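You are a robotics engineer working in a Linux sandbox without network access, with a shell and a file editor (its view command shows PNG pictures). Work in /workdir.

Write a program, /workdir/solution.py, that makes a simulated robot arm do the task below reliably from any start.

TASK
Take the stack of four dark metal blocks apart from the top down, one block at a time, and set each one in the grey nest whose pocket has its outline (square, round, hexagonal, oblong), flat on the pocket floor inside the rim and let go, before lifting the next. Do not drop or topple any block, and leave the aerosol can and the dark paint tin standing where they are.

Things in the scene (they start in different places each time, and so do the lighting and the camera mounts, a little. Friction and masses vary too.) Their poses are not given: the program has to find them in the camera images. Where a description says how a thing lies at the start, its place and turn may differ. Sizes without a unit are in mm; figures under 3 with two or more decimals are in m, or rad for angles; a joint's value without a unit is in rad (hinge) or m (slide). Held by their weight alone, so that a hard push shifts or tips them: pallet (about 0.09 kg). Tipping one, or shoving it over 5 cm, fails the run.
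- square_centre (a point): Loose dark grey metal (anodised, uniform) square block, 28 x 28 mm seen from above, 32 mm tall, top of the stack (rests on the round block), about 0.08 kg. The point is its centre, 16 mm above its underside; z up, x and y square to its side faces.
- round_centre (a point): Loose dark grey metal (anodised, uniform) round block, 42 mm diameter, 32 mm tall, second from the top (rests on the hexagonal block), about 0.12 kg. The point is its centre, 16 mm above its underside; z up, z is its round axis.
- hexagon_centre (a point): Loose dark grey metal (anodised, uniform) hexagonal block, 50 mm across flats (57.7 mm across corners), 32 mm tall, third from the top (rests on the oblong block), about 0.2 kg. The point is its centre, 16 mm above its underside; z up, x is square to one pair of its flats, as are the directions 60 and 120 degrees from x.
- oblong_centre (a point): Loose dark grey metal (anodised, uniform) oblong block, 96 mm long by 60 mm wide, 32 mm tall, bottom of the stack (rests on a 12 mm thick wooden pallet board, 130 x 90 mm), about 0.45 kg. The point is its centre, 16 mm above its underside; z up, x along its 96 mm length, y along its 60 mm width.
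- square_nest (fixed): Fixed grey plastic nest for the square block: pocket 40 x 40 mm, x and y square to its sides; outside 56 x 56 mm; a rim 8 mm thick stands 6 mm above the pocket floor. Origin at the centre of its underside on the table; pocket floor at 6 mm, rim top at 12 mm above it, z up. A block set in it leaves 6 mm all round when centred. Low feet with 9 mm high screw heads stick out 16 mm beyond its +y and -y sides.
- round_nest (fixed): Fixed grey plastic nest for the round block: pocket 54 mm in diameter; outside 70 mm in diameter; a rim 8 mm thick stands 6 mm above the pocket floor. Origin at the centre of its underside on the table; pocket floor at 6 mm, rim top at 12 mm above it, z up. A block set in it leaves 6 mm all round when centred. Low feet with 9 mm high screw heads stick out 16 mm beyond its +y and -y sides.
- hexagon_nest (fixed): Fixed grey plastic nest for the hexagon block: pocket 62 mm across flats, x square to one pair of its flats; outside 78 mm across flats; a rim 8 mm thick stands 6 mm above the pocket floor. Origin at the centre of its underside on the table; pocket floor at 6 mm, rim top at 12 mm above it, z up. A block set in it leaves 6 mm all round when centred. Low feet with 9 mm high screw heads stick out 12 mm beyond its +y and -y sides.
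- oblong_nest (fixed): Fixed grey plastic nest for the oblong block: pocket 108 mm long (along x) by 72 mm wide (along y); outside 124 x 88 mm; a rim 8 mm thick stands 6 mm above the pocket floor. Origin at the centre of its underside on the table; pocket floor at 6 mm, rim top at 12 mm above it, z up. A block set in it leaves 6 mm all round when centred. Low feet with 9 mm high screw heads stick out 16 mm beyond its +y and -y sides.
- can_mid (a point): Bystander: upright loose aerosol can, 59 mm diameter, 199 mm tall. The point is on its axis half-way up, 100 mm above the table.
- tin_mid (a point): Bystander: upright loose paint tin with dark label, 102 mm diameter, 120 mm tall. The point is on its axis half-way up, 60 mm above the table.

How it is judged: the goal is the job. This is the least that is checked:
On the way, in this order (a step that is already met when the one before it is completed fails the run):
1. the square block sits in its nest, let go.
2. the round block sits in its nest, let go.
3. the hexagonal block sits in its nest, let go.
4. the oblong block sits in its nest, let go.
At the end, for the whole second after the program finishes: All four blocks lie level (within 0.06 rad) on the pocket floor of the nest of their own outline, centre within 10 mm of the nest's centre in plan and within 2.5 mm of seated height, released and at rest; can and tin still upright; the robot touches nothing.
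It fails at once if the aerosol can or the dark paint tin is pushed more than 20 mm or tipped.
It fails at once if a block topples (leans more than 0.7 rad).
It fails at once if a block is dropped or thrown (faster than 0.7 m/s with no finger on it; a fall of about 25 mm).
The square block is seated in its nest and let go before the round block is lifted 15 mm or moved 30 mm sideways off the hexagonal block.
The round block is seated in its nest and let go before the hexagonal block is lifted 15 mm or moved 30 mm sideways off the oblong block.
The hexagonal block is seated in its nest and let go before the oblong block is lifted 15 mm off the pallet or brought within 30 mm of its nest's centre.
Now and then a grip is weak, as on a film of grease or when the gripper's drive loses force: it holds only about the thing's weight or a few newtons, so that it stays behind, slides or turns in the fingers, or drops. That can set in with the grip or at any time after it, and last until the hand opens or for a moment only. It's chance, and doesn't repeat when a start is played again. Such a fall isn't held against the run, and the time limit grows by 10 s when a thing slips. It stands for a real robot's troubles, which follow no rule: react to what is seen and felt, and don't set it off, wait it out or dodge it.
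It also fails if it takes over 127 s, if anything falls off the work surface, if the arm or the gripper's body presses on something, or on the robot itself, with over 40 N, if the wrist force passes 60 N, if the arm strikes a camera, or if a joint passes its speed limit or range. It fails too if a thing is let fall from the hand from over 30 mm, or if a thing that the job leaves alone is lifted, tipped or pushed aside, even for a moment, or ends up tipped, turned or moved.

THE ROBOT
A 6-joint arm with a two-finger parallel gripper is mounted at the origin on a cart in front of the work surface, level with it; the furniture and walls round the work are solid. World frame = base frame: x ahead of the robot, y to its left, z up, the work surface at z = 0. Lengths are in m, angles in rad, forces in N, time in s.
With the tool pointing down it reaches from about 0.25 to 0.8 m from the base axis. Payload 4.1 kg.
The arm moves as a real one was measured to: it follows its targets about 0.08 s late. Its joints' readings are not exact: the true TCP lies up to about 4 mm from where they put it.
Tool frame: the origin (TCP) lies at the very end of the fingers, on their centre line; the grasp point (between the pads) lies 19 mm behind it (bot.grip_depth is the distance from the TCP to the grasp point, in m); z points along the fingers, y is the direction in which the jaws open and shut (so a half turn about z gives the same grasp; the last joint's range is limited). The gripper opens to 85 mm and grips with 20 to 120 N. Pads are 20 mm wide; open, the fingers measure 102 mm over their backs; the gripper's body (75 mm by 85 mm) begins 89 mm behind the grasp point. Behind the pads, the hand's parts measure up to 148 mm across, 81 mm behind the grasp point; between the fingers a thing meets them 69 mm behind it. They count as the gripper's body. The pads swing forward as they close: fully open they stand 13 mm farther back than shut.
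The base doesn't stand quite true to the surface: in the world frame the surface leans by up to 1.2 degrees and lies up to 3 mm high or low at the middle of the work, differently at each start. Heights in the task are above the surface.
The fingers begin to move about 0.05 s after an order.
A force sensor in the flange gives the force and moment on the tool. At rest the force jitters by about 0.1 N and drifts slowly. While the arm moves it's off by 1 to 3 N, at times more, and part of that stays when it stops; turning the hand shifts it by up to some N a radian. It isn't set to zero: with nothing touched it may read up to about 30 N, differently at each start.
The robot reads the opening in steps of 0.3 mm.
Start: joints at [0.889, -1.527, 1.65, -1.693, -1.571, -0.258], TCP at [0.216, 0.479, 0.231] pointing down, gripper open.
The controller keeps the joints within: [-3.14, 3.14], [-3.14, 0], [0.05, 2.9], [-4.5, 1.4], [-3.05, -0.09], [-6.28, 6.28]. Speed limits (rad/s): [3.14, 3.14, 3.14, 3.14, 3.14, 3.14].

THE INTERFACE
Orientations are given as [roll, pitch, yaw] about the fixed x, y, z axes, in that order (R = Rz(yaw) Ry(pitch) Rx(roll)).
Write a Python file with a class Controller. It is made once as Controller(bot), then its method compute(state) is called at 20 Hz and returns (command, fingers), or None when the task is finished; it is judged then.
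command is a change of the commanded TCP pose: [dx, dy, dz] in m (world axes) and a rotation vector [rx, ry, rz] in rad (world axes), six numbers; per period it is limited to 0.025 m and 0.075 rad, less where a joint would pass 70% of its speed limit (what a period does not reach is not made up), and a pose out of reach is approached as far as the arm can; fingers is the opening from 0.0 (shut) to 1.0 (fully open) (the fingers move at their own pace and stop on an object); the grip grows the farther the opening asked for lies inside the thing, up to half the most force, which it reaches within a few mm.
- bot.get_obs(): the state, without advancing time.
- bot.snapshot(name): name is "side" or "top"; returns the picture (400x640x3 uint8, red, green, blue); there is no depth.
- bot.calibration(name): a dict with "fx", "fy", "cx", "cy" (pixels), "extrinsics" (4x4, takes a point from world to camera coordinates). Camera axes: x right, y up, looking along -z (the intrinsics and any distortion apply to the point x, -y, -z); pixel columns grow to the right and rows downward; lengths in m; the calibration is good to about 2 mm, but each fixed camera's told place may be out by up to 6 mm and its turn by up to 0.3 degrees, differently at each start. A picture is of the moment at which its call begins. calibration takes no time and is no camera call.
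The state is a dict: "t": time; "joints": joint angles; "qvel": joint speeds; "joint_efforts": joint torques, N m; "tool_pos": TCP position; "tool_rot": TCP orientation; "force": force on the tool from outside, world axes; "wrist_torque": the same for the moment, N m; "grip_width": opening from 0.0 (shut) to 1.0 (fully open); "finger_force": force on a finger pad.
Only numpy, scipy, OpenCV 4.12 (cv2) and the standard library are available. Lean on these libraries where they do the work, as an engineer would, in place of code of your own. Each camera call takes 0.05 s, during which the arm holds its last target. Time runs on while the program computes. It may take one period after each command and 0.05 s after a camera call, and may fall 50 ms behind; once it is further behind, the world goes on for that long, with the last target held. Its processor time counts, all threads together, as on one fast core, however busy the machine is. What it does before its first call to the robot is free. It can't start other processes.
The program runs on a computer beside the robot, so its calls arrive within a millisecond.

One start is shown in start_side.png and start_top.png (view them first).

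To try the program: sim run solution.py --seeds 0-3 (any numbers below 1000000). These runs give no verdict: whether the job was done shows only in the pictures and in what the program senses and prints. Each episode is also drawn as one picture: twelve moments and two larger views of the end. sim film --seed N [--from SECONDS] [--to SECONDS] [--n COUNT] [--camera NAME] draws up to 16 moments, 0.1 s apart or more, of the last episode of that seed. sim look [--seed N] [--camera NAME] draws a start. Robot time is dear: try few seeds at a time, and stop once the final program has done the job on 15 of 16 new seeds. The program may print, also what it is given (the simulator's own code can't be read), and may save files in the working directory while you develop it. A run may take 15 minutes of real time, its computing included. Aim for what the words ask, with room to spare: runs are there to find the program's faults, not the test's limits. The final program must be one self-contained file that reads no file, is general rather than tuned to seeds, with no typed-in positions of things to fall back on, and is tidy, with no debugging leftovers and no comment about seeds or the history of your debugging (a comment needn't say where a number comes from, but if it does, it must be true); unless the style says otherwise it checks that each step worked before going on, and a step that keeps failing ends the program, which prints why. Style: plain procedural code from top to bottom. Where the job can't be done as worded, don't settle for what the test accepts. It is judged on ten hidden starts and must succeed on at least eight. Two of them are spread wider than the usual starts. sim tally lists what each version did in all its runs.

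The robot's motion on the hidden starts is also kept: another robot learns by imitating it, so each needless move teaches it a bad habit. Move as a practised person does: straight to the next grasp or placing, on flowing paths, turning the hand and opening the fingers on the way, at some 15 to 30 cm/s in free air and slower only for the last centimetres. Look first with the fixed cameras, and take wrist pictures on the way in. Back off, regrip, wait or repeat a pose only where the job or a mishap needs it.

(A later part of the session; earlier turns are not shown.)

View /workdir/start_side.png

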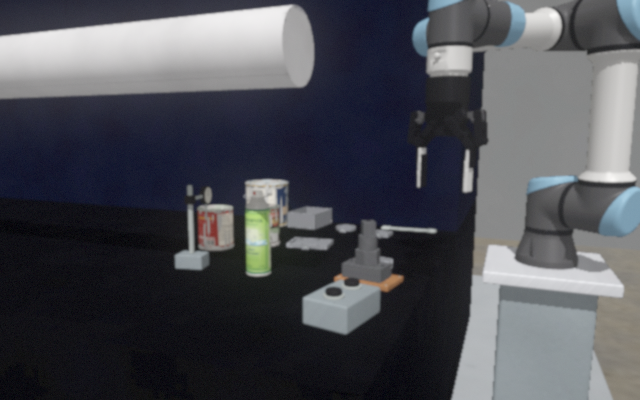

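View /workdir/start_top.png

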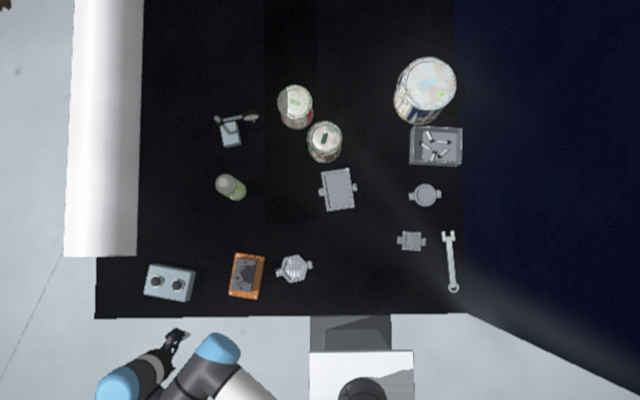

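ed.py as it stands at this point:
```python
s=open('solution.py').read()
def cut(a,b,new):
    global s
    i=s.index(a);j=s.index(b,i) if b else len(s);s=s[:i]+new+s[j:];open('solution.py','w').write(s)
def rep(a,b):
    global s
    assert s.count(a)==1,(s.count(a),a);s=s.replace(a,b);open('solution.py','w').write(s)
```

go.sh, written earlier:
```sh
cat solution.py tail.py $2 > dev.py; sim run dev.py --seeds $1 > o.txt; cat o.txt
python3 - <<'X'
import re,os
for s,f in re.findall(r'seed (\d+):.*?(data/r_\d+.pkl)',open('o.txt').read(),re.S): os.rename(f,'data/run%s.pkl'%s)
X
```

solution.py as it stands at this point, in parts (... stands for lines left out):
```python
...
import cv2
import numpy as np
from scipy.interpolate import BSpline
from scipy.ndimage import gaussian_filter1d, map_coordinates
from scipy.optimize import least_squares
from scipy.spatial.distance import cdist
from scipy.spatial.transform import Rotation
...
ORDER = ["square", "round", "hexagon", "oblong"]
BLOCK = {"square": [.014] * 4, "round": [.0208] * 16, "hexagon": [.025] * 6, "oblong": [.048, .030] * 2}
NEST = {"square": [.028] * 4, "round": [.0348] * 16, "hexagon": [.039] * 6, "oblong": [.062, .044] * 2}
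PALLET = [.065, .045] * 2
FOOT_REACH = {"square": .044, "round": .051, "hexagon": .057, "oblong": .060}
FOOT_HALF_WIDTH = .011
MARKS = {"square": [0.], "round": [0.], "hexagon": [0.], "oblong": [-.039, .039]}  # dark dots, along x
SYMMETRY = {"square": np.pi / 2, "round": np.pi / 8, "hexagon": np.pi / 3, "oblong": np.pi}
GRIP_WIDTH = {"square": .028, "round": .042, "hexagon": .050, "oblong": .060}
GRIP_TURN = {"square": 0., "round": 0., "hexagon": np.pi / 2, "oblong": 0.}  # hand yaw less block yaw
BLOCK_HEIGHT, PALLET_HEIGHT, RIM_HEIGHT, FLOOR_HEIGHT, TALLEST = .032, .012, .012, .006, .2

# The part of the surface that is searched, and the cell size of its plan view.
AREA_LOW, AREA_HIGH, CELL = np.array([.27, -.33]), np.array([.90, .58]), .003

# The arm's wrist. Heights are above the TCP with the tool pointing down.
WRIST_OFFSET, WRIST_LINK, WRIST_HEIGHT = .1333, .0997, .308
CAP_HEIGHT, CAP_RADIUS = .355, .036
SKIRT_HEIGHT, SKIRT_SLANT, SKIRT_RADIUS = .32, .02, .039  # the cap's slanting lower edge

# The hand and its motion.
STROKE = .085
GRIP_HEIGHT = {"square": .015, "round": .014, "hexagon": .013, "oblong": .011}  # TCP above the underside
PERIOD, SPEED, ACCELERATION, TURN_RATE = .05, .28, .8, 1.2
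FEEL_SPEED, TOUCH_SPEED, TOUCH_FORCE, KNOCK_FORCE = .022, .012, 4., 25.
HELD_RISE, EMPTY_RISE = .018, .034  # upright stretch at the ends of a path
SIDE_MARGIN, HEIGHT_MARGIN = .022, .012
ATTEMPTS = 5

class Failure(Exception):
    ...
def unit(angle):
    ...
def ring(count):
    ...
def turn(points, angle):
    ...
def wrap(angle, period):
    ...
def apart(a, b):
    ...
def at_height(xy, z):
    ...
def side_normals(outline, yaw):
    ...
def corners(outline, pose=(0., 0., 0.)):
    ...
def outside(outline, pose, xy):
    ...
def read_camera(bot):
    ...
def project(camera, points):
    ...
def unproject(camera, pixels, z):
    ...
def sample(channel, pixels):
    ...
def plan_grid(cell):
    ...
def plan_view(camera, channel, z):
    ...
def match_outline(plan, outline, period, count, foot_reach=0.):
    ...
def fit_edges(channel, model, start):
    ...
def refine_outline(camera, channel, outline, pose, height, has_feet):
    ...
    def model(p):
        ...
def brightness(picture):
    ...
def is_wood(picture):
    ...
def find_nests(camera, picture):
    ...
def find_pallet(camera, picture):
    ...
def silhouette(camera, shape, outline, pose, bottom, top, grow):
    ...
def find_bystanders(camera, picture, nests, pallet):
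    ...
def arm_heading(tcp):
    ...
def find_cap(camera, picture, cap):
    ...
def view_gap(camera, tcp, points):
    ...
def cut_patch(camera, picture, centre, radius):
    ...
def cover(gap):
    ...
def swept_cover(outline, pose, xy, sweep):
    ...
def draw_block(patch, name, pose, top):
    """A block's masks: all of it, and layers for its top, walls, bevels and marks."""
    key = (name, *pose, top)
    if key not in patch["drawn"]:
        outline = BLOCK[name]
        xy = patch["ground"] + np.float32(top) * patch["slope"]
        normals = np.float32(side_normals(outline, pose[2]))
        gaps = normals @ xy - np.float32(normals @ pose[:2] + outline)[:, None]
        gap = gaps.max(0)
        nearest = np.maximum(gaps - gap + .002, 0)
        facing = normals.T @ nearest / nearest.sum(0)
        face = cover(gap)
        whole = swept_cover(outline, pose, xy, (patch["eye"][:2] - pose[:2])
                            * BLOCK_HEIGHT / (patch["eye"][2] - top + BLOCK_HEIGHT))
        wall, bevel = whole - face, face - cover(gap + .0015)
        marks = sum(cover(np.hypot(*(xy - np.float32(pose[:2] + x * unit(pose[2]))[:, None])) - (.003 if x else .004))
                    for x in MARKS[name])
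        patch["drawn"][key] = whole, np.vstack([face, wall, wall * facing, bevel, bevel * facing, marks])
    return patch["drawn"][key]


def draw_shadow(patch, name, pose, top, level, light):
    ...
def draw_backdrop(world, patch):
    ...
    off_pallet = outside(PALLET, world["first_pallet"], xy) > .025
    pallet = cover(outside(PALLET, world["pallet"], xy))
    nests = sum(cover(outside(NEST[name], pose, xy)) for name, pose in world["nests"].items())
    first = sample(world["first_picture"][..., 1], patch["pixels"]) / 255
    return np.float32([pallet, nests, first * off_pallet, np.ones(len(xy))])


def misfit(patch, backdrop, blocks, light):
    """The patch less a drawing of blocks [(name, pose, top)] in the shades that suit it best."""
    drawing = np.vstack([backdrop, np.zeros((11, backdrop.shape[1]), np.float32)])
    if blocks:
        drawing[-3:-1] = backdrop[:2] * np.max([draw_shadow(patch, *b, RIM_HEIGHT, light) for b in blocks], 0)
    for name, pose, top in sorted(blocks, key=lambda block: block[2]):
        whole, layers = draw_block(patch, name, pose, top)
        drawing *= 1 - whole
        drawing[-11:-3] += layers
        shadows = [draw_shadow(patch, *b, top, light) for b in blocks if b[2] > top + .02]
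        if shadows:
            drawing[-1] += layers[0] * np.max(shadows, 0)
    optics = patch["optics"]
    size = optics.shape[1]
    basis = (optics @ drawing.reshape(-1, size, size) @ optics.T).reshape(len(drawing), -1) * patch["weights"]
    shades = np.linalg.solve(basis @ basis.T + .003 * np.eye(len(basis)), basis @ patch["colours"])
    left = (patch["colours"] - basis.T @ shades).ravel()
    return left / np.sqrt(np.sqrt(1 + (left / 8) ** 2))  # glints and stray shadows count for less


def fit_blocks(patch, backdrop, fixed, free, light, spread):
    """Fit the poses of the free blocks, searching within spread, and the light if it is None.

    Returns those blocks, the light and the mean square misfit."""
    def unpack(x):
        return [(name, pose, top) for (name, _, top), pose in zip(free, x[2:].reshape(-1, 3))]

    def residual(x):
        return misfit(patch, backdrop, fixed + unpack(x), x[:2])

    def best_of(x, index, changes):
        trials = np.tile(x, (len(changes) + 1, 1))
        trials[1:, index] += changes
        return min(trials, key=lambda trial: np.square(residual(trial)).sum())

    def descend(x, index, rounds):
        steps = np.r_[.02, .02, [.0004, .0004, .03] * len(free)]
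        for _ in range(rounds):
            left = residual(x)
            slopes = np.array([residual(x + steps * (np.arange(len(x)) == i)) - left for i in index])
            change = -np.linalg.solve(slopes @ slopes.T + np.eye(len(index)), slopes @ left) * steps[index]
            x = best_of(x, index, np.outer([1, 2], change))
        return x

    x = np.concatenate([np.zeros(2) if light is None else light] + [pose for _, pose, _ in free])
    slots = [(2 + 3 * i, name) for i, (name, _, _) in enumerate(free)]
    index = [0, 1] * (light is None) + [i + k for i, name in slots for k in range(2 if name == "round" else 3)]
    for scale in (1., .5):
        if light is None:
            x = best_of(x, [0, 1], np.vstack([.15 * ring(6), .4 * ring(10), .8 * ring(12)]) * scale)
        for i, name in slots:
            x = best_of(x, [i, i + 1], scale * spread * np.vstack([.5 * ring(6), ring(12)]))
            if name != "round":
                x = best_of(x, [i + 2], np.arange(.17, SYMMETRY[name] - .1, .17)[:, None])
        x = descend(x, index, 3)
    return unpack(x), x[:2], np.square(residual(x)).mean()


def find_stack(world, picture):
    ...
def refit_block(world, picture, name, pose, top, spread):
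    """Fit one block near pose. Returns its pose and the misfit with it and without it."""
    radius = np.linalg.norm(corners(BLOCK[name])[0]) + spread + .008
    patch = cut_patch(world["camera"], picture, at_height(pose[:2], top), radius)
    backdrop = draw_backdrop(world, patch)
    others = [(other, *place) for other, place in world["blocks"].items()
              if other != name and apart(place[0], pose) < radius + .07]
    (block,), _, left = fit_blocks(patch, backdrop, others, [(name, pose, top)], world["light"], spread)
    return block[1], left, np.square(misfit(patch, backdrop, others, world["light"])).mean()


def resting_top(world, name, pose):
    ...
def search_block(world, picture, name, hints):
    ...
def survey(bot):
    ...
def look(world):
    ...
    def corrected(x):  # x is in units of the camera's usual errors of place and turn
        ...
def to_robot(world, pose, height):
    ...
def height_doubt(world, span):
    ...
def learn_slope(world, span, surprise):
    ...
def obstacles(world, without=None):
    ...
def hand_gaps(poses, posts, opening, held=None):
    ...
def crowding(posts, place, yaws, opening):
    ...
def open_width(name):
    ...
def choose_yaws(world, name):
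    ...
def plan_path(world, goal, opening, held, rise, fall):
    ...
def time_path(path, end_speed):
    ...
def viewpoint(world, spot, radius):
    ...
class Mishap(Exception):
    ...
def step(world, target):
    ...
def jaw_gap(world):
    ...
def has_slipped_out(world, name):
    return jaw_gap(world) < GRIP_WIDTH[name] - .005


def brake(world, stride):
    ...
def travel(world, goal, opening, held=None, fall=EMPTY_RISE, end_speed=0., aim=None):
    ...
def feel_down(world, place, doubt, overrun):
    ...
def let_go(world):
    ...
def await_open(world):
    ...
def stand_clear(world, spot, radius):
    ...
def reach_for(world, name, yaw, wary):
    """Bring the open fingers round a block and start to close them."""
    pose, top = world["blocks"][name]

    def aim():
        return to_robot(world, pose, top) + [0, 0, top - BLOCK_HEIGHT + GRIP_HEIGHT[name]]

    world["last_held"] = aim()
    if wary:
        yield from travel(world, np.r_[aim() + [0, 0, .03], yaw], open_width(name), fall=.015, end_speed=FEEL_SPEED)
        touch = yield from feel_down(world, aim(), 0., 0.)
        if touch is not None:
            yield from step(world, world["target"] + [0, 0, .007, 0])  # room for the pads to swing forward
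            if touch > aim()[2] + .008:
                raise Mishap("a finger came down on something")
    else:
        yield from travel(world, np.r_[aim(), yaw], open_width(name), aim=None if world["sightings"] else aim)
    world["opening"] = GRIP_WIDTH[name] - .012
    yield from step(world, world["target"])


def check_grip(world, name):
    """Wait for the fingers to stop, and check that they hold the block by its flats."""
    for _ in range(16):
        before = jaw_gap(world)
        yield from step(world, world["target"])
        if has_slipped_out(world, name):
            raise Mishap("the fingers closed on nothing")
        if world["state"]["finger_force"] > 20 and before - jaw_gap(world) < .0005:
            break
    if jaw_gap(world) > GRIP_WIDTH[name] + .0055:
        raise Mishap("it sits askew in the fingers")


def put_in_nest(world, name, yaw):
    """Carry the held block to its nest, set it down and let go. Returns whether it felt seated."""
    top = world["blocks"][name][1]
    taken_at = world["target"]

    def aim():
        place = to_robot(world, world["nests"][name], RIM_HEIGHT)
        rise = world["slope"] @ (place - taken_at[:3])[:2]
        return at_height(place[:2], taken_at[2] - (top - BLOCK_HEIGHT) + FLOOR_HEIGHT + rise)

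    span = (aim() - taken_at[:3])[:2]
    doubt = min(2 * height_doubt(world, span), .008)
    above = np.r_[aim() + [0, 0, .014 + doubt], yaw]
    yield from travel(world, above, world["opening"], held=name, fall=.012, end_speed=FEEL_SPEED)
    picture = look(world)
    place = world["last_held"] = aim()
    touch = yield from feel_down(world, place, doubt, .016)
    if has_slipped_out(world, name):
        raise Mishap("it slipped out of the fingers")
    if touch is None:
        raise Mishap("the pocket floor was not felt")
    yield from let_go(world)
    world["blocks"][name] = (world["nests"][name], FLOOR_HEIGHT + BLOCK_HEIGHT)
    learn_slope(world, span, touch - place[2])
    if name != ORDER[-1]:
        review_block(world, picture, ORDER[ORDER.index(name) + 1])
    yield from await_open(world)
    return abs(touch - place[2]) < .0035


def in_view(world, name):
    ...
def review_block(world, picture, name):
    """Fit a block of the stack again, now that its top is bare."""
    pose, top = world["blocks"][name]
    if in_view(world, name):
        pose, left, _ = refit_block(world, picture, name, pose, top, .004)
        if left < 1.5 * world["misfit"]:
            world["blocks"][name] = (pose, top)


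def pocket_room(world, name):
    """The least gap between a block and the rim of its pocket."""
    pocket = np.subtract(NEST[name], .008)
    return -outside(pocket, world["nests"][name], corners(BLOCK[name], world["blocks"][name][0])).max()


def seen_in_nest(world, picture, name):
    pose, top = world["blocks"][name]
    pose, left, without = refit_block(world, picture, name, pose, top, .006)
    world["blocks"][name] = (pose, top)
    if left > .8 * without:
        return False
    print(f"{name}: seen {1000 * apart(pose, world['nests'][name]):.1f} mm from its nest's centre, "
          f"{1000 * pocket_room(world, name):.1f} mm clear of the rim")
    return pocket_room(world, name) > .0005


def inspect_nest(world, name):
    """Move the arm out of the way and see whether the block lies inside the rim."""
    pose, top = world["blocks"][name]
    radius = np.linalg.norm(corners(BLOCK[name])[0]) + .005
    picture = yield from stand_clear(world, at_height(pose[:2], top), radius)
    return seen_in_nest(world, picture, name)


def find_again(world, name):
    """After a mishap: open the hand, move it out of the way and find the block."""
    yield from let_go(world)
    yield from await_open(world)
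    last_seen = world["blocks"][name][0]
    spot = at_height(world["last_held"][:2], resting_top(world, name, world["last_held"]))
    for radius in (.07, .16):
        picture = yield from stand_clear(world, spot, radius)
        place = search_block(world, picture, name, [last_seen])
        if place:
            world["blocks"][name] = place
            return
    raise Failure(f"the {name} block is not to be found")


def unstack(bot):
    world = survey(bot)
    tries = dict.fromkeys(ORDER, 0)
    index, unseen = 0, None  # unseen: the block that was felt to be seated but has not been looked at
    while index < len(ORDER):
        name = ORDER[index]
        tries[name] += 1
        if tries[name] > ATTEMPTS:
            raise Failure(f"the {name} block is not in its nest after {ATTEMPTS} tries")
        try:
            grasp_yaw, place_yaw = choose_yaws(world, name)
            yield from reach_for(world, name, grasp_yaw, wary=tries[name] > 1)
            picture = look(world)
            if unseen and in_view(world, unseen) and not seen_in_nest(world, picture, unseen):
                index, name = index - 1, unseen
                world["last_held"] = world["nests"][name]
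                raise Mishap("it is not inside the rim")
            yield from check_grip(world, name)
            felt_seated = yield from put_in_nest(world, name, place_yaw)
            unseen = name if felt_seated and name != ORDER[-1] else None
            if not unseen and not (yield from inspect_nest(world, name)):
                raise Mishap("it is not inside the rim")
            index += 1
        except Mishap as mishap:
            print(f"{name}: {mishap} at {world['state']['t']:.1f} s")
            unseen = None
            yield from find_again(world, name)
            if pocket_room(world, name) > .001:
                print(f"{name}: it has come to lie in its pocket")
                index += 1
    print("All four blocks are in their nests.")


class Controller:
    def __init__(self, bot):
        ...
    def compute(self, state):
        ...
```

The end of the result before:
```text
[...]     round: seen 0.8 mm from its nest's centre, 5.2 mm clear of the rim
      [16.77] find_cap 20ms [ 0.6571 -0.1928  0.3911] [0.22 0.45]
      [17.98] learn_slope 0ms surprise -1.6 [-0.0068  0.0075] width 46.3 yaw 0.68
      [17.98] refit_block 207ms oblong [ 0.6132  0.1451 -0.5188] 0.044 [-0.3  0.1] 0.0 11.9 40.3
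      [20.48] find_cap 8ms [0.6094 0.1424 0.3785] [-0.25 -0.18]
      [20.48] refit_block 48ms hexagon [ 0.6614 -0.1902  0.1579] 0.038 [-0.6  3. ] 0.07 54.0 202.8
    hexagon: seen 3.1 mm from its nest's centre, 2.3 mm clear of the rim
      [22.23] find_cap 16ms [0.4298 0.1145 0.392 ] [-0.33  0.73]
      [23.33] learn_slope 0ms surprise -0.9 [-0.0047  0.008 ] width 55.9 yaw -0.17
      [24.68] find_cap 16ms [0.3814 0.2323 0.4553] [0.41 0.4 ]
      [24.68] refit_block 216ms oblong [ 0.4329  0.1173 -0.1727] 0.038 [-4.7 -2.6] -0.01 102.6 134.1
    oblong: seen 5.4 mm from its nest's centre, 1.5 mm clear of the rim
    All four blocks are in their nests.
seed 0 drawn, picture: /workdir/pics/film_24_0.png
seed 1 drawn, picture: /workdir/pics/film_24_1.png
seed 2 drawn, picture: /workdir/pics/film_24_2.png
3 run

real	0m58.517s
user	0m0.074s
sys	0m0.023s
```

```bash
cd /workdir; cat > ld.py <<'E'
import os;os.environ['OPENBLAS_NUM_THREADS']='1'
import pickle,glob,time,cv2,sys,numpy as np,solution as P
np.set_printoptions(precision=3,suppress=True,linewidth=200)
def load(s):
    L={'pics':[],'log':[]};f=open('data/run%s.pkl'%s,'rb')
    while 1:
        try:k,v=pickle.load(f)
        except EOFError:return L
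        L[k].append(v)
def grid(I,n,fn='z.png'):
    I=I+[I[0]*0]*(-len(I)%n);cv2.imwrite(fn,np.clip(np.vstack([np.hstack(I[i:i+n]) for i in range(0,len(I),n)])[...,::-1],0,255).astype('uint8'))
E
cat > t4.py <<'E'
from ld import *
I=[]
for s in sys.argv[1:]:
    seen=set()
    for st,im,w in load(s)['pics']:
        if not w:continue
        for n,(p,top) in w['blocks'].items():
            if abs(top-.038)<1e-6 and n not in seen and P.in_view(w,n):
                seen.add(n);N=w['nests'][n];t=time.time();q,a,b=P.refit_block(w,np.float32(im),n,N,top,.006);print(s,n,(q-N)*[1e3,1e3,1],'%.0f %.0f %.2f'%(a,b,time.time()-t))
                c=P.project(w['camera'],P.at_height(N[:2],.03)).round();o=cv2.resize(cv2.getRectSubPix(im,(51,51),tuple(c)),None,fx=6,fy=6,interpolation=2)
                cv2.polylines(o,[np.int32((P.project(w['camera'],P.at_height(P.corners(P.BLOCK[n],q),top))-c+25.5)*6)],1,(255,0,0));I.append(o)
grid(I,6)
E
python3 t4.py 0 1 2
```

View /workdir/z.png

View /workdir/pics/film_24_2.png

```text
0 square [ 9.254 -6.098  1.578] 123 178 0.08
0 round [-0.032 -0.549  0.   ] 27 162 0.07
0 hexagon [-1.136 -2.22   0.02 ] 64 223 0.09
0 oblong [-1.578 -3.018 -0.013] 58 114 0.22
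1 square [-1.865  0.25  -0.037] 37 164 0.09
1 round [-0.307 -0.395  0.   ] 31 171 0.06
1 hexagon [-0.764 -0.538 -0.008] 58 178 0.11
1 oblong [ 0.084 -0.582 -0.005] 23 108 0.22
2 square [-0.354  2.663  0.003] 35 162 0.08
2 round [0.783 0.17  0.   ] 40 248 0.06
2 hexagon [-0.566  3.021  0.075] 54 203 0.09
2 oblong [-4.723 -2.579 -0.009] 103 134 0.22
```

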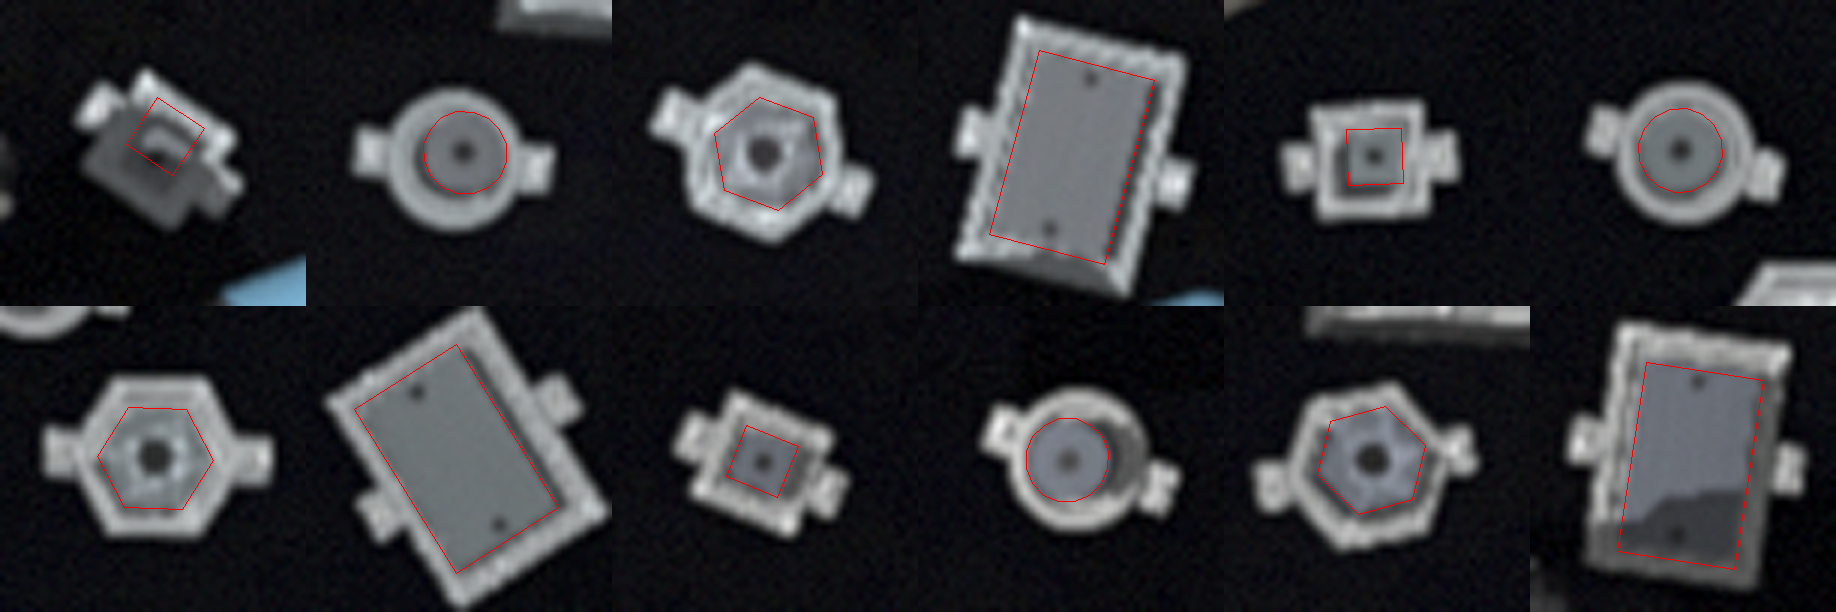

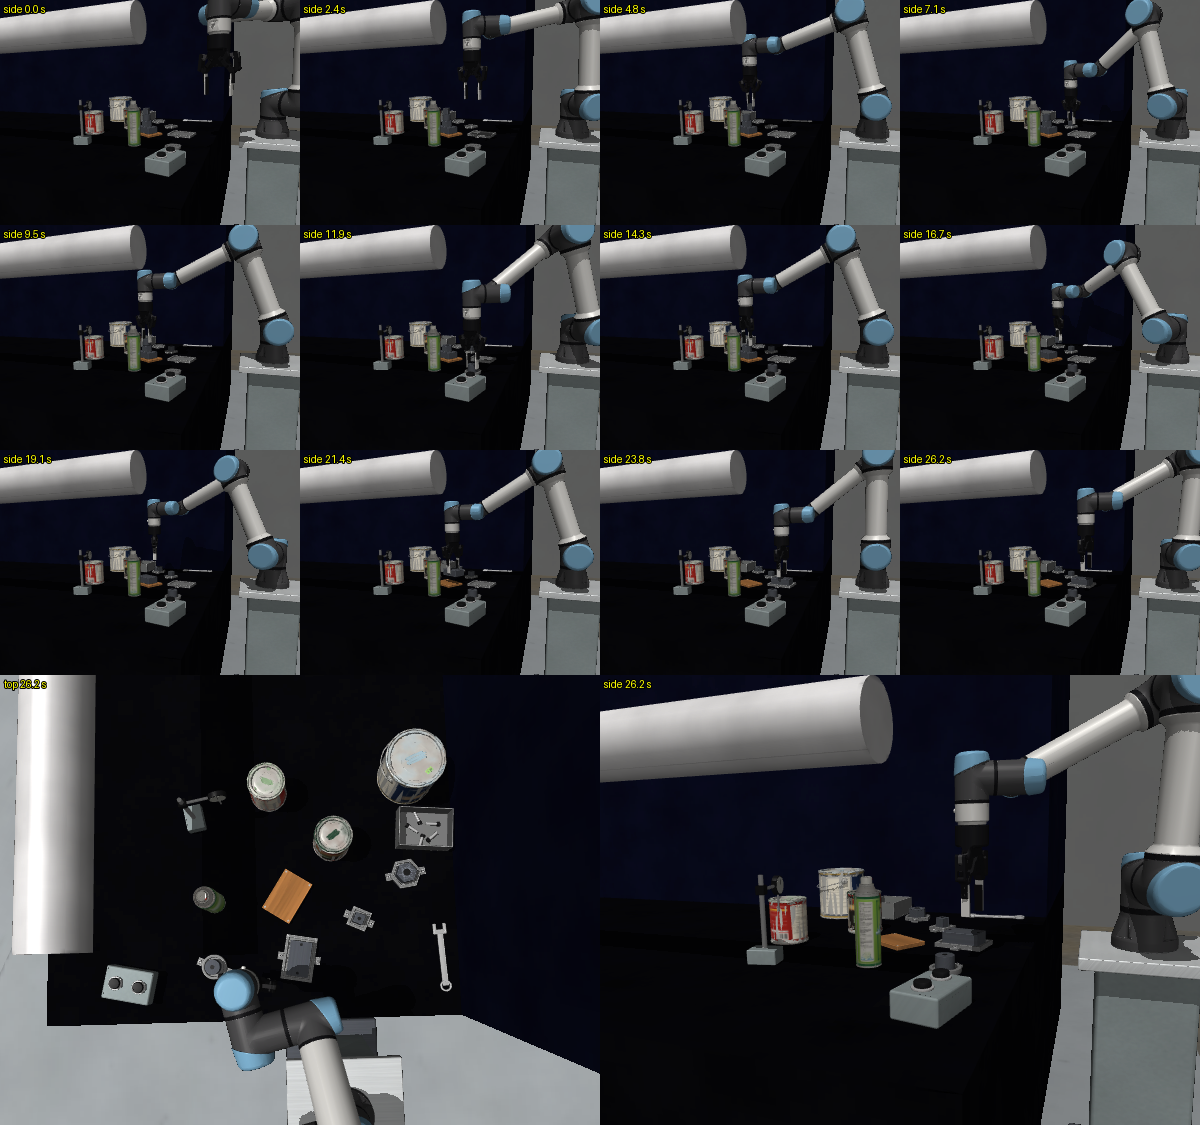

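```bash
cd /workdir; python3 - <<'E'
from ed import *
rep('SYMMETRY = {','MARK_RADIUS = {"square": .004, "round": .005, "hexagon": .008, "oblong": .003}\nSYMMETRY = {')
cut("        marks = sum(","        patch[\"drawn\"][key] = whole",'''        spots = np.float32(pose[:2] + np.outer(MARKS[name], unit(pose[2])))
        marks = sum(cover(np.hypot(*(xy - spot[:, None])) - MARK_RADIUS[name]) for spot in spots)
''')
rep('''def misfit(patch, backdrop, blocks, light):
    """The patch less a drawing of blocks [(name, pose, top)] in the shades that suit it best."""''','''def draw_scene(patch, backdrop, blocks, light, stray_shadow):
    """A drawing of blocks [(name, pose, top)] in the shades that suit the patch best."""''')
cut("    shades = np.linalg.solve","def fit_blocks",'''    basis = np.vstack([basis, basis[[0, 1, -11]] * stray_shadow])
    return basis.T @ np.linalg.solve(basis @ basis.T + .003 * np.eye(len(basis)), basis @ patch["colours"])


def find_stray_shadow(patch, drawing):
    """The straight-edged part of the patch that is darker than drawn, as under the arm's shadow."""
    size = len(patch["optics"])
    depth = ring(24) @ np.indices((size, size)).reshape(2, -1)
    order = depth.argsort(1)
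    lack = np.cumsum((drawing * (drawing - patch["colours"])).sum(1)[order], 1)
    share = np.cumsum(np.square(drawing).sum(1)[order], 1) / np.square(drawing).sum()
    way, count = np.unravel_index((lack / np.sqrt(share * (1 - share) + .02)).argmax(), lack.shape)
    return np.clip(.5 + (depth[way, order[way, count]] - depth[way]) / 2, 0, 1)


''')
rep('''        return misfit(patch, backdrop, fixed + unpack(x), x[:2])
''','''        left = (patch["colours"] - draw_scene(patch, backdrop, fixed + unpack(x), x[:2], stray_shadow)).ravel()
        return left / np.sqrt(np.sqrt(1 + (left / 8) ** 2))  # glints count for less
''')
rep('''        for i, name in slots:
            x = best_of(x, [i, i + 1]''','''        stray_shadow = find_stray_shadow(patch, draw_scene(patch, backdrop, fixed + unpack(x), x[:2], 0.))
        for i, name in slots:
            x = best_of(x, [i, i + 1]''')
rep("    for scale in (1., .5):\n","    stray_shadow = 0.\n    for scale in (1., .5):\n")
rep("        x = descend(x, index, 3)","        if index:\n            x = descend(x, index, 3)")
rep('''np.square(misfit(patch, backdrop, others, world["light"])).mean()''','''fit_blocks(patch, backdrop, others, [], world["light"], 0.)[2]''')
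rep("STROKE = .085\n","STROKE, SQUEEZE = .085, .004  # a firm grip reads SQUEEZE narrower than the thing held\n")
rep("GRIP_WIDTH[name] - .005","GRIP_WIDTH[name] - SQUEEZE - .004")
rep("GRIP_WIDTH[name] - .012","GRIP_WIDTH[name] - .014")
rep("GRIP_WIDTH[name] + .0055","GRIP_WIDTH[name] + .0015")
E
python3 t4.py 0 1 2; python3 t3.py | grep data
```

```text
0 square [-0.372 -3.339  0.045] 107 105 0.11
0 round [ 0.426 -0.352  0.   ] 24 138 0.08
0 hexagon [-1.056 -1.472  0.033] 57 203 0.11
0 oblong [-0.37  -3.596 -0.008] 43 86 0.27
1 square [-1.838  0.226 -0.038] 35 145 0.06
1 round [-0.283 -0.233  0.   ] 27 151 0.04
1 hexagon [-0.066 -0.497 -0.011] 47 163 0.07
1 oblong [-0.024 -0.433 -0.002] 22 93 0.18
2 square [-0.247  2.79  -0.005] 34 131 0.08
2 round [0.846 0.097 0.   ] 36 213 0.07
2 hexagon [-0.365  2.508  0.083] 43 185 0.10
2 oblong [-1.204 -3.279  0.066] 54 111 0.27
data/s000.pkl 0.90 14.4 [[1.53, 1.06, 0.0], [3.24, 2.63, 0.06], [3.69, 1.56, -0.01], [5.1, 1.82, 0.44]]
data/s001.pkl 0.83 14.4 [[-1.04, 4.15, 0.03], [0.26, 3.02, 0.35], [1.59, 0.98, 0.03], [0.75, 1.22, 0.49]]
data/s002.pkl 0.67 9.9 [[5.2, -0.18, 0.04], [5.13, -0.12, -0.24], [6.02, 1.64, 0.05], [5.48, 0.89, 0.47]]
data/s003.pkl 0.72 12.6 [[-2.48, 0.12, 0.01], [-2.22, 1.4, 0.14], [-4.25, -0.39, 0.01], [-4.66, -2.17, 0.01]]
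data/s004.pkl 0.78 17.3 [[-2.9, -1.03, 0.0], [-0.74, -0.88, -0.01], [0.03, 2.23, -0.0], [0.77, -0.29, 0.13]]
data/s005.pkl 0.96 14.9 [[4.73, -3.4, 0.04], [1.92, -3.36, -0.25], [2.08, -6.12, 0.03], [1.72, -6.54, 0.66]]
data/s006.pkl 1.17 11.9 [[-3.01, -0.39, 0.01], [-5.13, 0.37, -0.03], [-3.45, 0.34, 0.0], [-2.78, -0.86, 0.46]]
data/s007.pkl 1.20 11.8 [[4.27, -2.96, 0.01], [2.46, -2.03, 0.02], [2.79, -4.13, 0.01], [1.55, -4.96, 0.59]]
data/s008.pkl 1.09 15.9 [[-1.6, -4.38, -0.0], [-1.64, -3.5, 0.07], [-2.84, -5.35, -0.01], [-1.74, -4.9, -0.38]]
data/s009.pkl 0.85 11.1 [[1.12, 7.37, 0.05], [2.79, 8.37, -0.19], [6.42, 9.12, 0.04], [4.63, 9.34, 0.7]]
data/s010.pkl 0.79 9.9 [[-2.47, 3.91, -0.01], [-2.33, 3.77, 0.11], [-3.36, 2.47, -0.02], [-2.0, 0.04, 0.36]]
data/s011.pkl 1.49 13.1 [[0.18, -2.14, -0.02], [0.56, -0.33, -0.04], [0.36, -2.3, -0.02], [-0.85, -0.31, 0.07]]
data/s012.pkl 1.43 16.2 [[-3.71, 5.73, 0.05], [-5.11, 5.33, 0.14], [-2.59, 3.62, 0.03], [-6.31, 2.06, 0.35]]
data/s013.pkl 1.33 12.1 [[5.38, -1.06, 0.05], [4.38, 0.22, -0.18], [3.3, 0.95, 0.05], [3.6, -1.51, -0.07]]
data/s014.pkl 0.89 27.9 [[2.76, 0.48, -0.03], [2.49, 3.59, -0.16], [2.49, 2.26, -0.03], [1.17, 4.36, -0.73]]
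data/s015.pkl 1.35 16.3 [[-0.92, 4.3, 0.04], [-1.09, 3.37, 0.21], [-2.11, 2.94, 0.03], [-4.5, 2.15, -0.22]]
data/s016.pkl 0.93 12.0 [[-2.63, -2.5, -0.0], [-2.18, -1.47, 0.14], [-1.91, -0.38, -0.01], [-2.65, -1.51, 0.14]]
data/s017.pkl 0.92 13.3 [[1.15, -1.36, 0.04], [0.51, -3.26, 0.28], [-0.47, -2.23, 0.03], [-0.03, -2.66, -0.09]]
data/s018.pkl 0.81 13.3 [[4.99, -2.4, 0.01], [5.4, -1.91, 0.24], [4.02, -1.27, 0.0], [4.7, -0.25, -0.2]]
data/s019.pkl 0.84 13.9 [[-0.47, 3.01, 0.01], [0.73, 2.45, 0.01], [-0.75, 1.27, -0.0], [-0.64, -0.06, 0.65]]
```

```bash
cd /workdir; python3 - <<'E'
from ed import *
rep("    return abs(touch - place[2]) < .0035","    return abs(touch - place[2]) < max(.0035, doubt)")
cut("def seen_in_nest","def find_again",'''def check_seated(world, picture, name, felt_seated):
    """Check that a block lies inside the rim. If it felt seated, only a clear picture counts against it."""
    pose, top = world["blocks"][name]
    pose, left, without = refit_block(world, picture, name, pose, top, .006)
    if left > .6 * without:
        if not felt_seated:
            raise Mishap("it was neither felt nor seen to be seated")
        print(f"{name}: felt to be seated, but not clearly seen")
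        return
    world["blocks"][name] = (pose, top)
    room = pocket_room(world, name)
    print(f"{name}: seen {1000 * apart(pose, world['nests'][name]):.1f} mm from its nest's centre, "
          f"{1000 * room:.1f} mm clear of the rim")
    if room < (-.0015 if felt_seated else .0005):
        raise Mishap("it is not inside the rim")


def inspect_nest(world, name, felt_seated):
    """Move the arm out of the way and check that the block lies inside the rim."""
    pose, top = world["blocks"][name]
    radius = np.linalg.norm(corners(BLOCK[name])[0]) + .015
    picture = yield from stand_clear(world, at_height(pose[:2], top), radius)
    check_seated(world, picture, name, felt_seated)


''')
cut("            if unseen and in_view","            index += 1\n        except",'''            if unseen and in_view(world, unseen):
                index -= 1  # a mishap here concerns the block before
                check_seated(world, picture, unseen, True)
                index += 1
            yield from check_grip(world, name)
            felt_seated = yield from put_in_nest(world, name, place_yaw)
            unseen = name if felt_seated and name != ORDER[-1] else None
            if not unseen:
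                yield from inspect_nest(world, name, felt_seated)
''')
rep('''            print(f"{name}: {mishap} at {world['state']['t']:.1f} s")
            unseen = None
''','''            name, unseen = ORDER[index], None
            print(f"{name}: {mishap} at {world['state']['t']:.1f} s")
''')
rep('''    pose, left, without = refit_block(world, picture, name, pose, top, .006)
    if left > .6''','''    world["last_held"] = pose
    pose, left, without = refit_block(world, picture, name, pose, top, .006)
    if left > .6''')
rep('''        pose, left, _ = refit_block(world, picture, name, pose, top, .004)
        if left < 1.5 * world["misfit"]:''','''        pose, left, without = refit_block(world, picture, name, pose, top, .004)
        if left < .6 * without:''')
E
time bash go.sh 3-8 | grep -v find_cap
```

```text
seed 3: ran (24.63 s, 0.58 s of it while the program computed)
  peaks (forces smoothed over 0.04 s; joint_speed as a share of its limit): {'wrist_N': 23.97, 'joint_speed': 0.42}
  printed:
      [0.00] survey 1009ms 12.5 [0.4942 0.9931]
    data/r_1799188478888144465.pkl
      [6.16] learn_slope 0ms surprise 4.3 [ 0.0078 -0.0076] width 23.5 yaw 1.59
      [6.16] refit_block 59ms round [ 0.4069  0.24   -0.513 ] 0.108 [-0.1 -0.4] 0.0 19.9 36.1
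      [8.81] refit_block 48ms square [ 0.6788 -0.0294  0.0236] 0.038 [-2.5  2.1] 0.0 40.2 217.6
    square: seen 3.3 mm from its nest's centre, 3.5 mm clear of the rim
      [11.61] learn_slope 0ms surprise -0.7 [ 0.0101 -0.0046] width 37.3 yaw 1.59
      [11.61] refit_block 84ms hexagon [ 0.4088  0.2417 -0.3825] 0.076 [-0.6 -1.1] 0.0 25.8 42.9
      [13.46] refit_block 48ms round [ 0.4675  0.0948 -0.2771] 0.038 [-1.9  0.6] 0.0 38.4 245.2
    round: seen 2.0 mm from its nest's centre, 4.0 mm clear of the rim
      [16.16] learn_slope 0ms surprise 2.7 [0.0198 0.0031] width 45.8 yaw 1.07
      [18.61] refit_block 64ms hexagon [0.6201 0.2144 0.5463] 0.038 [0. 0.] 0.0 64.2 297.7
    hexagon: seen 0.0 mm from its nest's centre, 6.0 mm clear of the rim
      [21.76] learn_slope 0ms surprise 1.0 [0.0183 0.0006] width 55.6 yaw 3.38
      [23.11] refit_block 228ms oblong [ 0.4749 -0.0543  0.243 ] 0.038 [-2.3 -1.3] 0.0 40.0 183.1
    oblong: seen 2.6 mm from its nest's centre, 3.5 mm clear of the rim
    All four blocks are in their nests.
seed 4: ran (24.25 s, 0.65 s of it while the program computed)
  peaks (forces smoothed over 0.04 s; joint_speed as a share of its limit): {'wrist_N': 13.17, 'joint_speed': 0.23}
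  printed:
      [0.00] survey 996ms 17.3 [ 0.7014 -0.1064]
    data/r_1799188479074678470.pkl
      [6.73] learn_slope 0ms surprise 2.4 [-0.002  -0.0066] width 24.3 yaw -0.04
      [6.73] refit_block 119ms round [0.5902 0.1926 0.2297] 0.108 [-0.2 -0.7] 0.0 17.0 39.3
      [9.13] refit_block 80ms square [ 0.4957 -0.1229 -0.0357] 0.038 [ 1.6 -2. ] -0.01 39.6 161.5
    square: seen 2.6 mm from its nest's centre, 3.9 mm clear of the rim
      [12.23] learn_slope 0ms surprise -0.4 [-0.0039 -0.0058] width 37.8 yaw -0.04
      [12.23] refit_block 108ms hexagon [0.5894 0.1894 0.22  ] 0.076 [-0.1  0.4] 0.01 31.3 59.8
      [14.38] refit_block 56ms round [ 0.6205 -0.0629  0.0961] 0.038 [-0.6 -1.7] 0.0 28.5 141.7
    round: seen 1.8 mm from its nest's centre, 4.2 mm clear of the rim
      [16.93] learn_slope 0ms surprise 1.6 [-0.0099 -0.0043] width 46.3 yaw 0.36
      [16.93] refit_block 132ms oblong [0.5873 0.1892 0.2371] 0.044 [0. 0.] 0.0 12.6 38.7
      [18.68] refit_block 56ms hexagon [ 0.5195  0.3176 -0.1647] 0.038 [-0.5 -2.3] 0.02 52.7 215.4
    hexagon: seen 2.3 mm from its nest's centre, 3.6 mm clear of the rim
      [21.43] learn_slope 0ms surprise 1.1 [-0.0135 -0.0044] width 56.2 yaw -0.19
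      [22.78] refit_block 135ms oblong [ 0.4342  0.0532 -0.1853] 0.038 [ 1.5 -2.3] 0.01 34.3 124.9
    oblong: seen 2.8 mm from its nest's centre, 3.6 mm clear of the rim
    All four blocks are in their nests.
seed 5: ran (25.07 s, 0.82 s of it while the program computed)
  peaks (forces smoothed over 0.04 s; joint_speed as a share of its limit): {'wrist_N': 22.45, 'joint_speed': 0.28}
  printed:
      [0.00] survey 1549ms 14.8 [0.1085 0.1647]
    data/r_1799188479495623824.pkl
      [5.65] learn_slope 0ms surprise 3.2 [0.0051 0.0138] width 24.1 yaw 1.25
      [7.55] refit_block 44ms square [ 0.4646  0.3562 -0.3203] 0.038 [0.4 0.3] 0.02 39.5 175.9
    square: seen 0.5 mm from its nest's centre, 5.3 mm clear of the rim
      [11.35] learn_slope 0ms surprise -1.1 [0.0022 0.016 ] width 37.5 yaw 1.25
      [11.35] refit_block 104ms hexagon [0.4039 0.1922 0.8676] 0.076 [1.8 0. ] 0.02 41.8 65.8
      [13.95] refit_block 60ms round [ 0.4541 -0.1917 -0.4224] 0.038 [-0.   2.8] 0.0 12.7 118.5
    round: seen 2.8 mm from its nest's centre, 3.2 mm clear of the rim
      [17.10] learn_slope 0ms surprise 0.3 [0.0032 0.0161] width 46.1 yaw 0.92
      [17.10] refit_block 150ms oblong [0.4068 0.1922 0.1174] 0.044 [-0.3 -1.7] -0.01 15.0 34.7
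      [19.25] refit_block 76ms hexagon [0.6569 0.208  0.3978] 0.038 [0. 0.] 0.0 46.9 243.4
    hexagon: seen 0.0 mm from its nest's centre, 6.0 mm clear of the rim
      [22.25] learn_slope 0ms surprise 0.3 [0.0036 0.0158] width 55.9 yaw -0.02
      [23.60] refit_block 191ms oblong [ 0.5597 -0.0368 -0.0233] 0.038 [0.4 0.6] 0.01 51.4 127.9
    oblong: seen 0.7 mm from its nest's centre, 4.9 mm clear of the rim
    All four blocks are in their nests.
seed 6: ran (23.99 s, 0.74 s of it while the program computed)
  peaks (forces smoothed over 0.04 s; joint_speed as a share of its limit): {'wrist_N': 17.36, 'joint_speed': 0.4}
  printed:
      [0.00] survey 1190ms 11.9 [-0.1687 -0.0077]
    data/r_1799188479263471833.pkl
      [6.49] learn_slope 0ms surprise -2.0 [-0.007  -0.0044] width 24.6 yaw 0.42
      [8.49] refit_block 60ms square [0.6094 0.2308 0.4235] 0.038 [ 0.8 -2.1] 0.05 33.7 162.8
    square: seen 2.3 mm from its nest's centre, 3.0 mm clear of the rim
      [11.24] learn_slope 0ms surprise 2.4 [-0.0128  0.005 ] width 37.8 yaw 0.42
      [11.24] refit_block 83ms hexagon [0.4257 0.1186 0.352 ] 0.076 [ 0.8 -0.8] -0.03 33.2 53.1
      [13.14] refit_block 84ms round [ 0.3312  0.2776 -0.0764] 0.038 [-1.2 -1. ] 0.0 27.6 181.9
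    round: seen 1.5 mm from its nest's centre, 4.5 mm clear of the rim
      [15.99] learn_slope 0ms surprise 0.9 [-0.0118  0.0028] width 46.6 yaw 0.87
      [15.99] refit_block 151ms oblong [0.4278 0.1177 0.3688] 0.044 [ 0.1 -0.3] -0.0 11.4 39.7
      [17.99] refit_block 84ms hexagon [ 0.5027 -0.091   0.3476] 0.038 [0.2 0.6] -0.0 51.0 198.4
    hexagon: seen 0.6 mm from its nest's centre, 5.3 mm clear of the rim
      [21.04] learn_slope 0ms surprise 0.6 [-0.0109  0.0024] width 56.4 yaw 0.08
      [22.54] refit_block 172ms oblong [ 0.645  -0.0815  0.0813] 0.038 [0.4 0.3] 0.01 33.8 121.7
    oblong: seen 0.5 mm from its nest's centre, 5.4 mm clear of the rim
    All four blocks are in their nests.
seed 7: ran (26.3 s, 0.45 s of it while the program computed)
  peaks (forces smoothed over 0.04 s; joint_speed as a share of its limit): {'wrist_N': 22.62, 'joint_speed': 0.39}
  printed:
      [0.00] survey 886ms 12.0 [-0.1873 -0.1767]
    data/r_1799188515219765270.pkl
      [6.24] learn_slope 0ms surprise 4.6 [0.0137 0.0093] width 23.8 yaw 1.30
      [8.39] refit_block 60ms square [ 0.6382  0.1165 -0.2668] 0.038 [ 0.2 -1.7] 0.0 31.8 131.4
    square: seen 1.7 mm from its nest's centre, 4.4 mm clear of the rim
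      [11.99] learn_slope 0ms surprise -7.0 [0.0137 0.0093] width 40.6 yaw 1.30
      [13.34] refit_block 68ms round [0.5243 0.1687 0.4813] 0.038 [ 2.1 -2.2] 0.0 27.6 141.1
    round: seen 3.1 mm from its nest's centre, 3.0 mm clear of the rim
      [18.09] learn_slope 0ms surprise -0.2 [0.0131 0.01  ] width 46.1 yaw 1.65
      [19.99] refit_block 100ms hexagon [ 0.5638 -0.0885  0.0811] 0.038 [0.7 0.3] 0.03 62.1 180.8
    hexagon: seen 0.8 mm from its nest's centre, 4.9 mm clear of the rim
      [23.49] learn_slope 0ms surprise 4.3 [0.0104 0.019 ] width 55.9 yaw -0.06
      [24.84] refit_block 196ms oblong [ 0.4378  0.4055 -0.0611] 0.038 [-0.7 -0.3] -0.0 28.7 108.1
    oblong: seen 0.7 mm from its nest's centre, 5.3 mm clear of the rim
    All four blocks are in their nests.
seed 8: ran (26.15 s, 0.75 s of it while the program computed)
  peaks (forces smoothed over 0.04 s; joint_speed as a share of its limit): {'wrist_N': 19.6, 'joint_speed': 0.45}
  printed:
      [0.00] survey 1433ms 15.8 [ 0.055  -0.1222]
    data/r_1799188517335545366.pkl
      [5.85] learn_slope 0ms surprise -0.9 [-0.0023  0.0022] width 24.1 yaw 1.28
      [5.85] refit_block 100ms round [0.3623 0.3495 0.0515] 0.108 [ 0.3 -0.2] 0.0 18.1 46.0
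      [8.05] refit_block 52ms square [ 0.5573  0.1697 -0.2936] 0.038 [-1.3  0.9] -0.03 46.9 206.0
    square: seen 1.6 mm from its nest's centre, 4.2 mm clear of the rim
      [10.75] learn_slope 0ms surprise 0.9 [-0.0054 -0.0019] width 37.5 yaw 1.28
      [10.75] refit_block 115ms hexagon [0.3634 0.3513 0.1395] 0.076 [-0.6 -0.9] -0.02 27.6 80.1
      [16.60] learn_slope 0ms surprise 0.2 [-0.0057 -0.0024] width 47.1 yaw 1.51
      [16.60] refit_block 152ms oblong [0.3635 0.3504 0.0626] 0.044 [-0.3 -0.2] -0.0 18.4 47.5
      [19.65] refit_block 60ms hexagon [ 0.4609 -0.1313 -0.056 ] 0.038 [-0.4  2.3] 0.03 45.0 217.7
    hexagon: seen 2.3 mm from its nest's centre, 3.4 mm clear of the rim
      [23.35] learn_slope 0ms surprise 0.6 [-0.0043 -0.0022] width 55.9 yaw 0.42
      [24.70] refit_block 180ms oblong [0.6858 0.023  0.4172] 0.038 [-0.6 -0.2] 0.01 38.6 151.8
    oblong: seen 0.6 mm from its nest's centre, 5.2 mm clear of the rim
    All four blocks are in their nests.
seed 3 drawn, picture: /workdir/pics/film_30_3.png
seed 4 drawn, picture: /workdir/pics/film_30_4.png
seed 5 drawn, picture: /workdir/pics/film_30_5.png
seed 6 drawn, picture: /workdir/pics/film_30_6.png
seed 7 drawn, picture: /workdir/pics/film_30_7.png
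seed 8 drawn, picture: /workdir/pics/film_30_8.png
6 run

real	1m51.419s
user	0m0.090s
sys	0m0.021s
```

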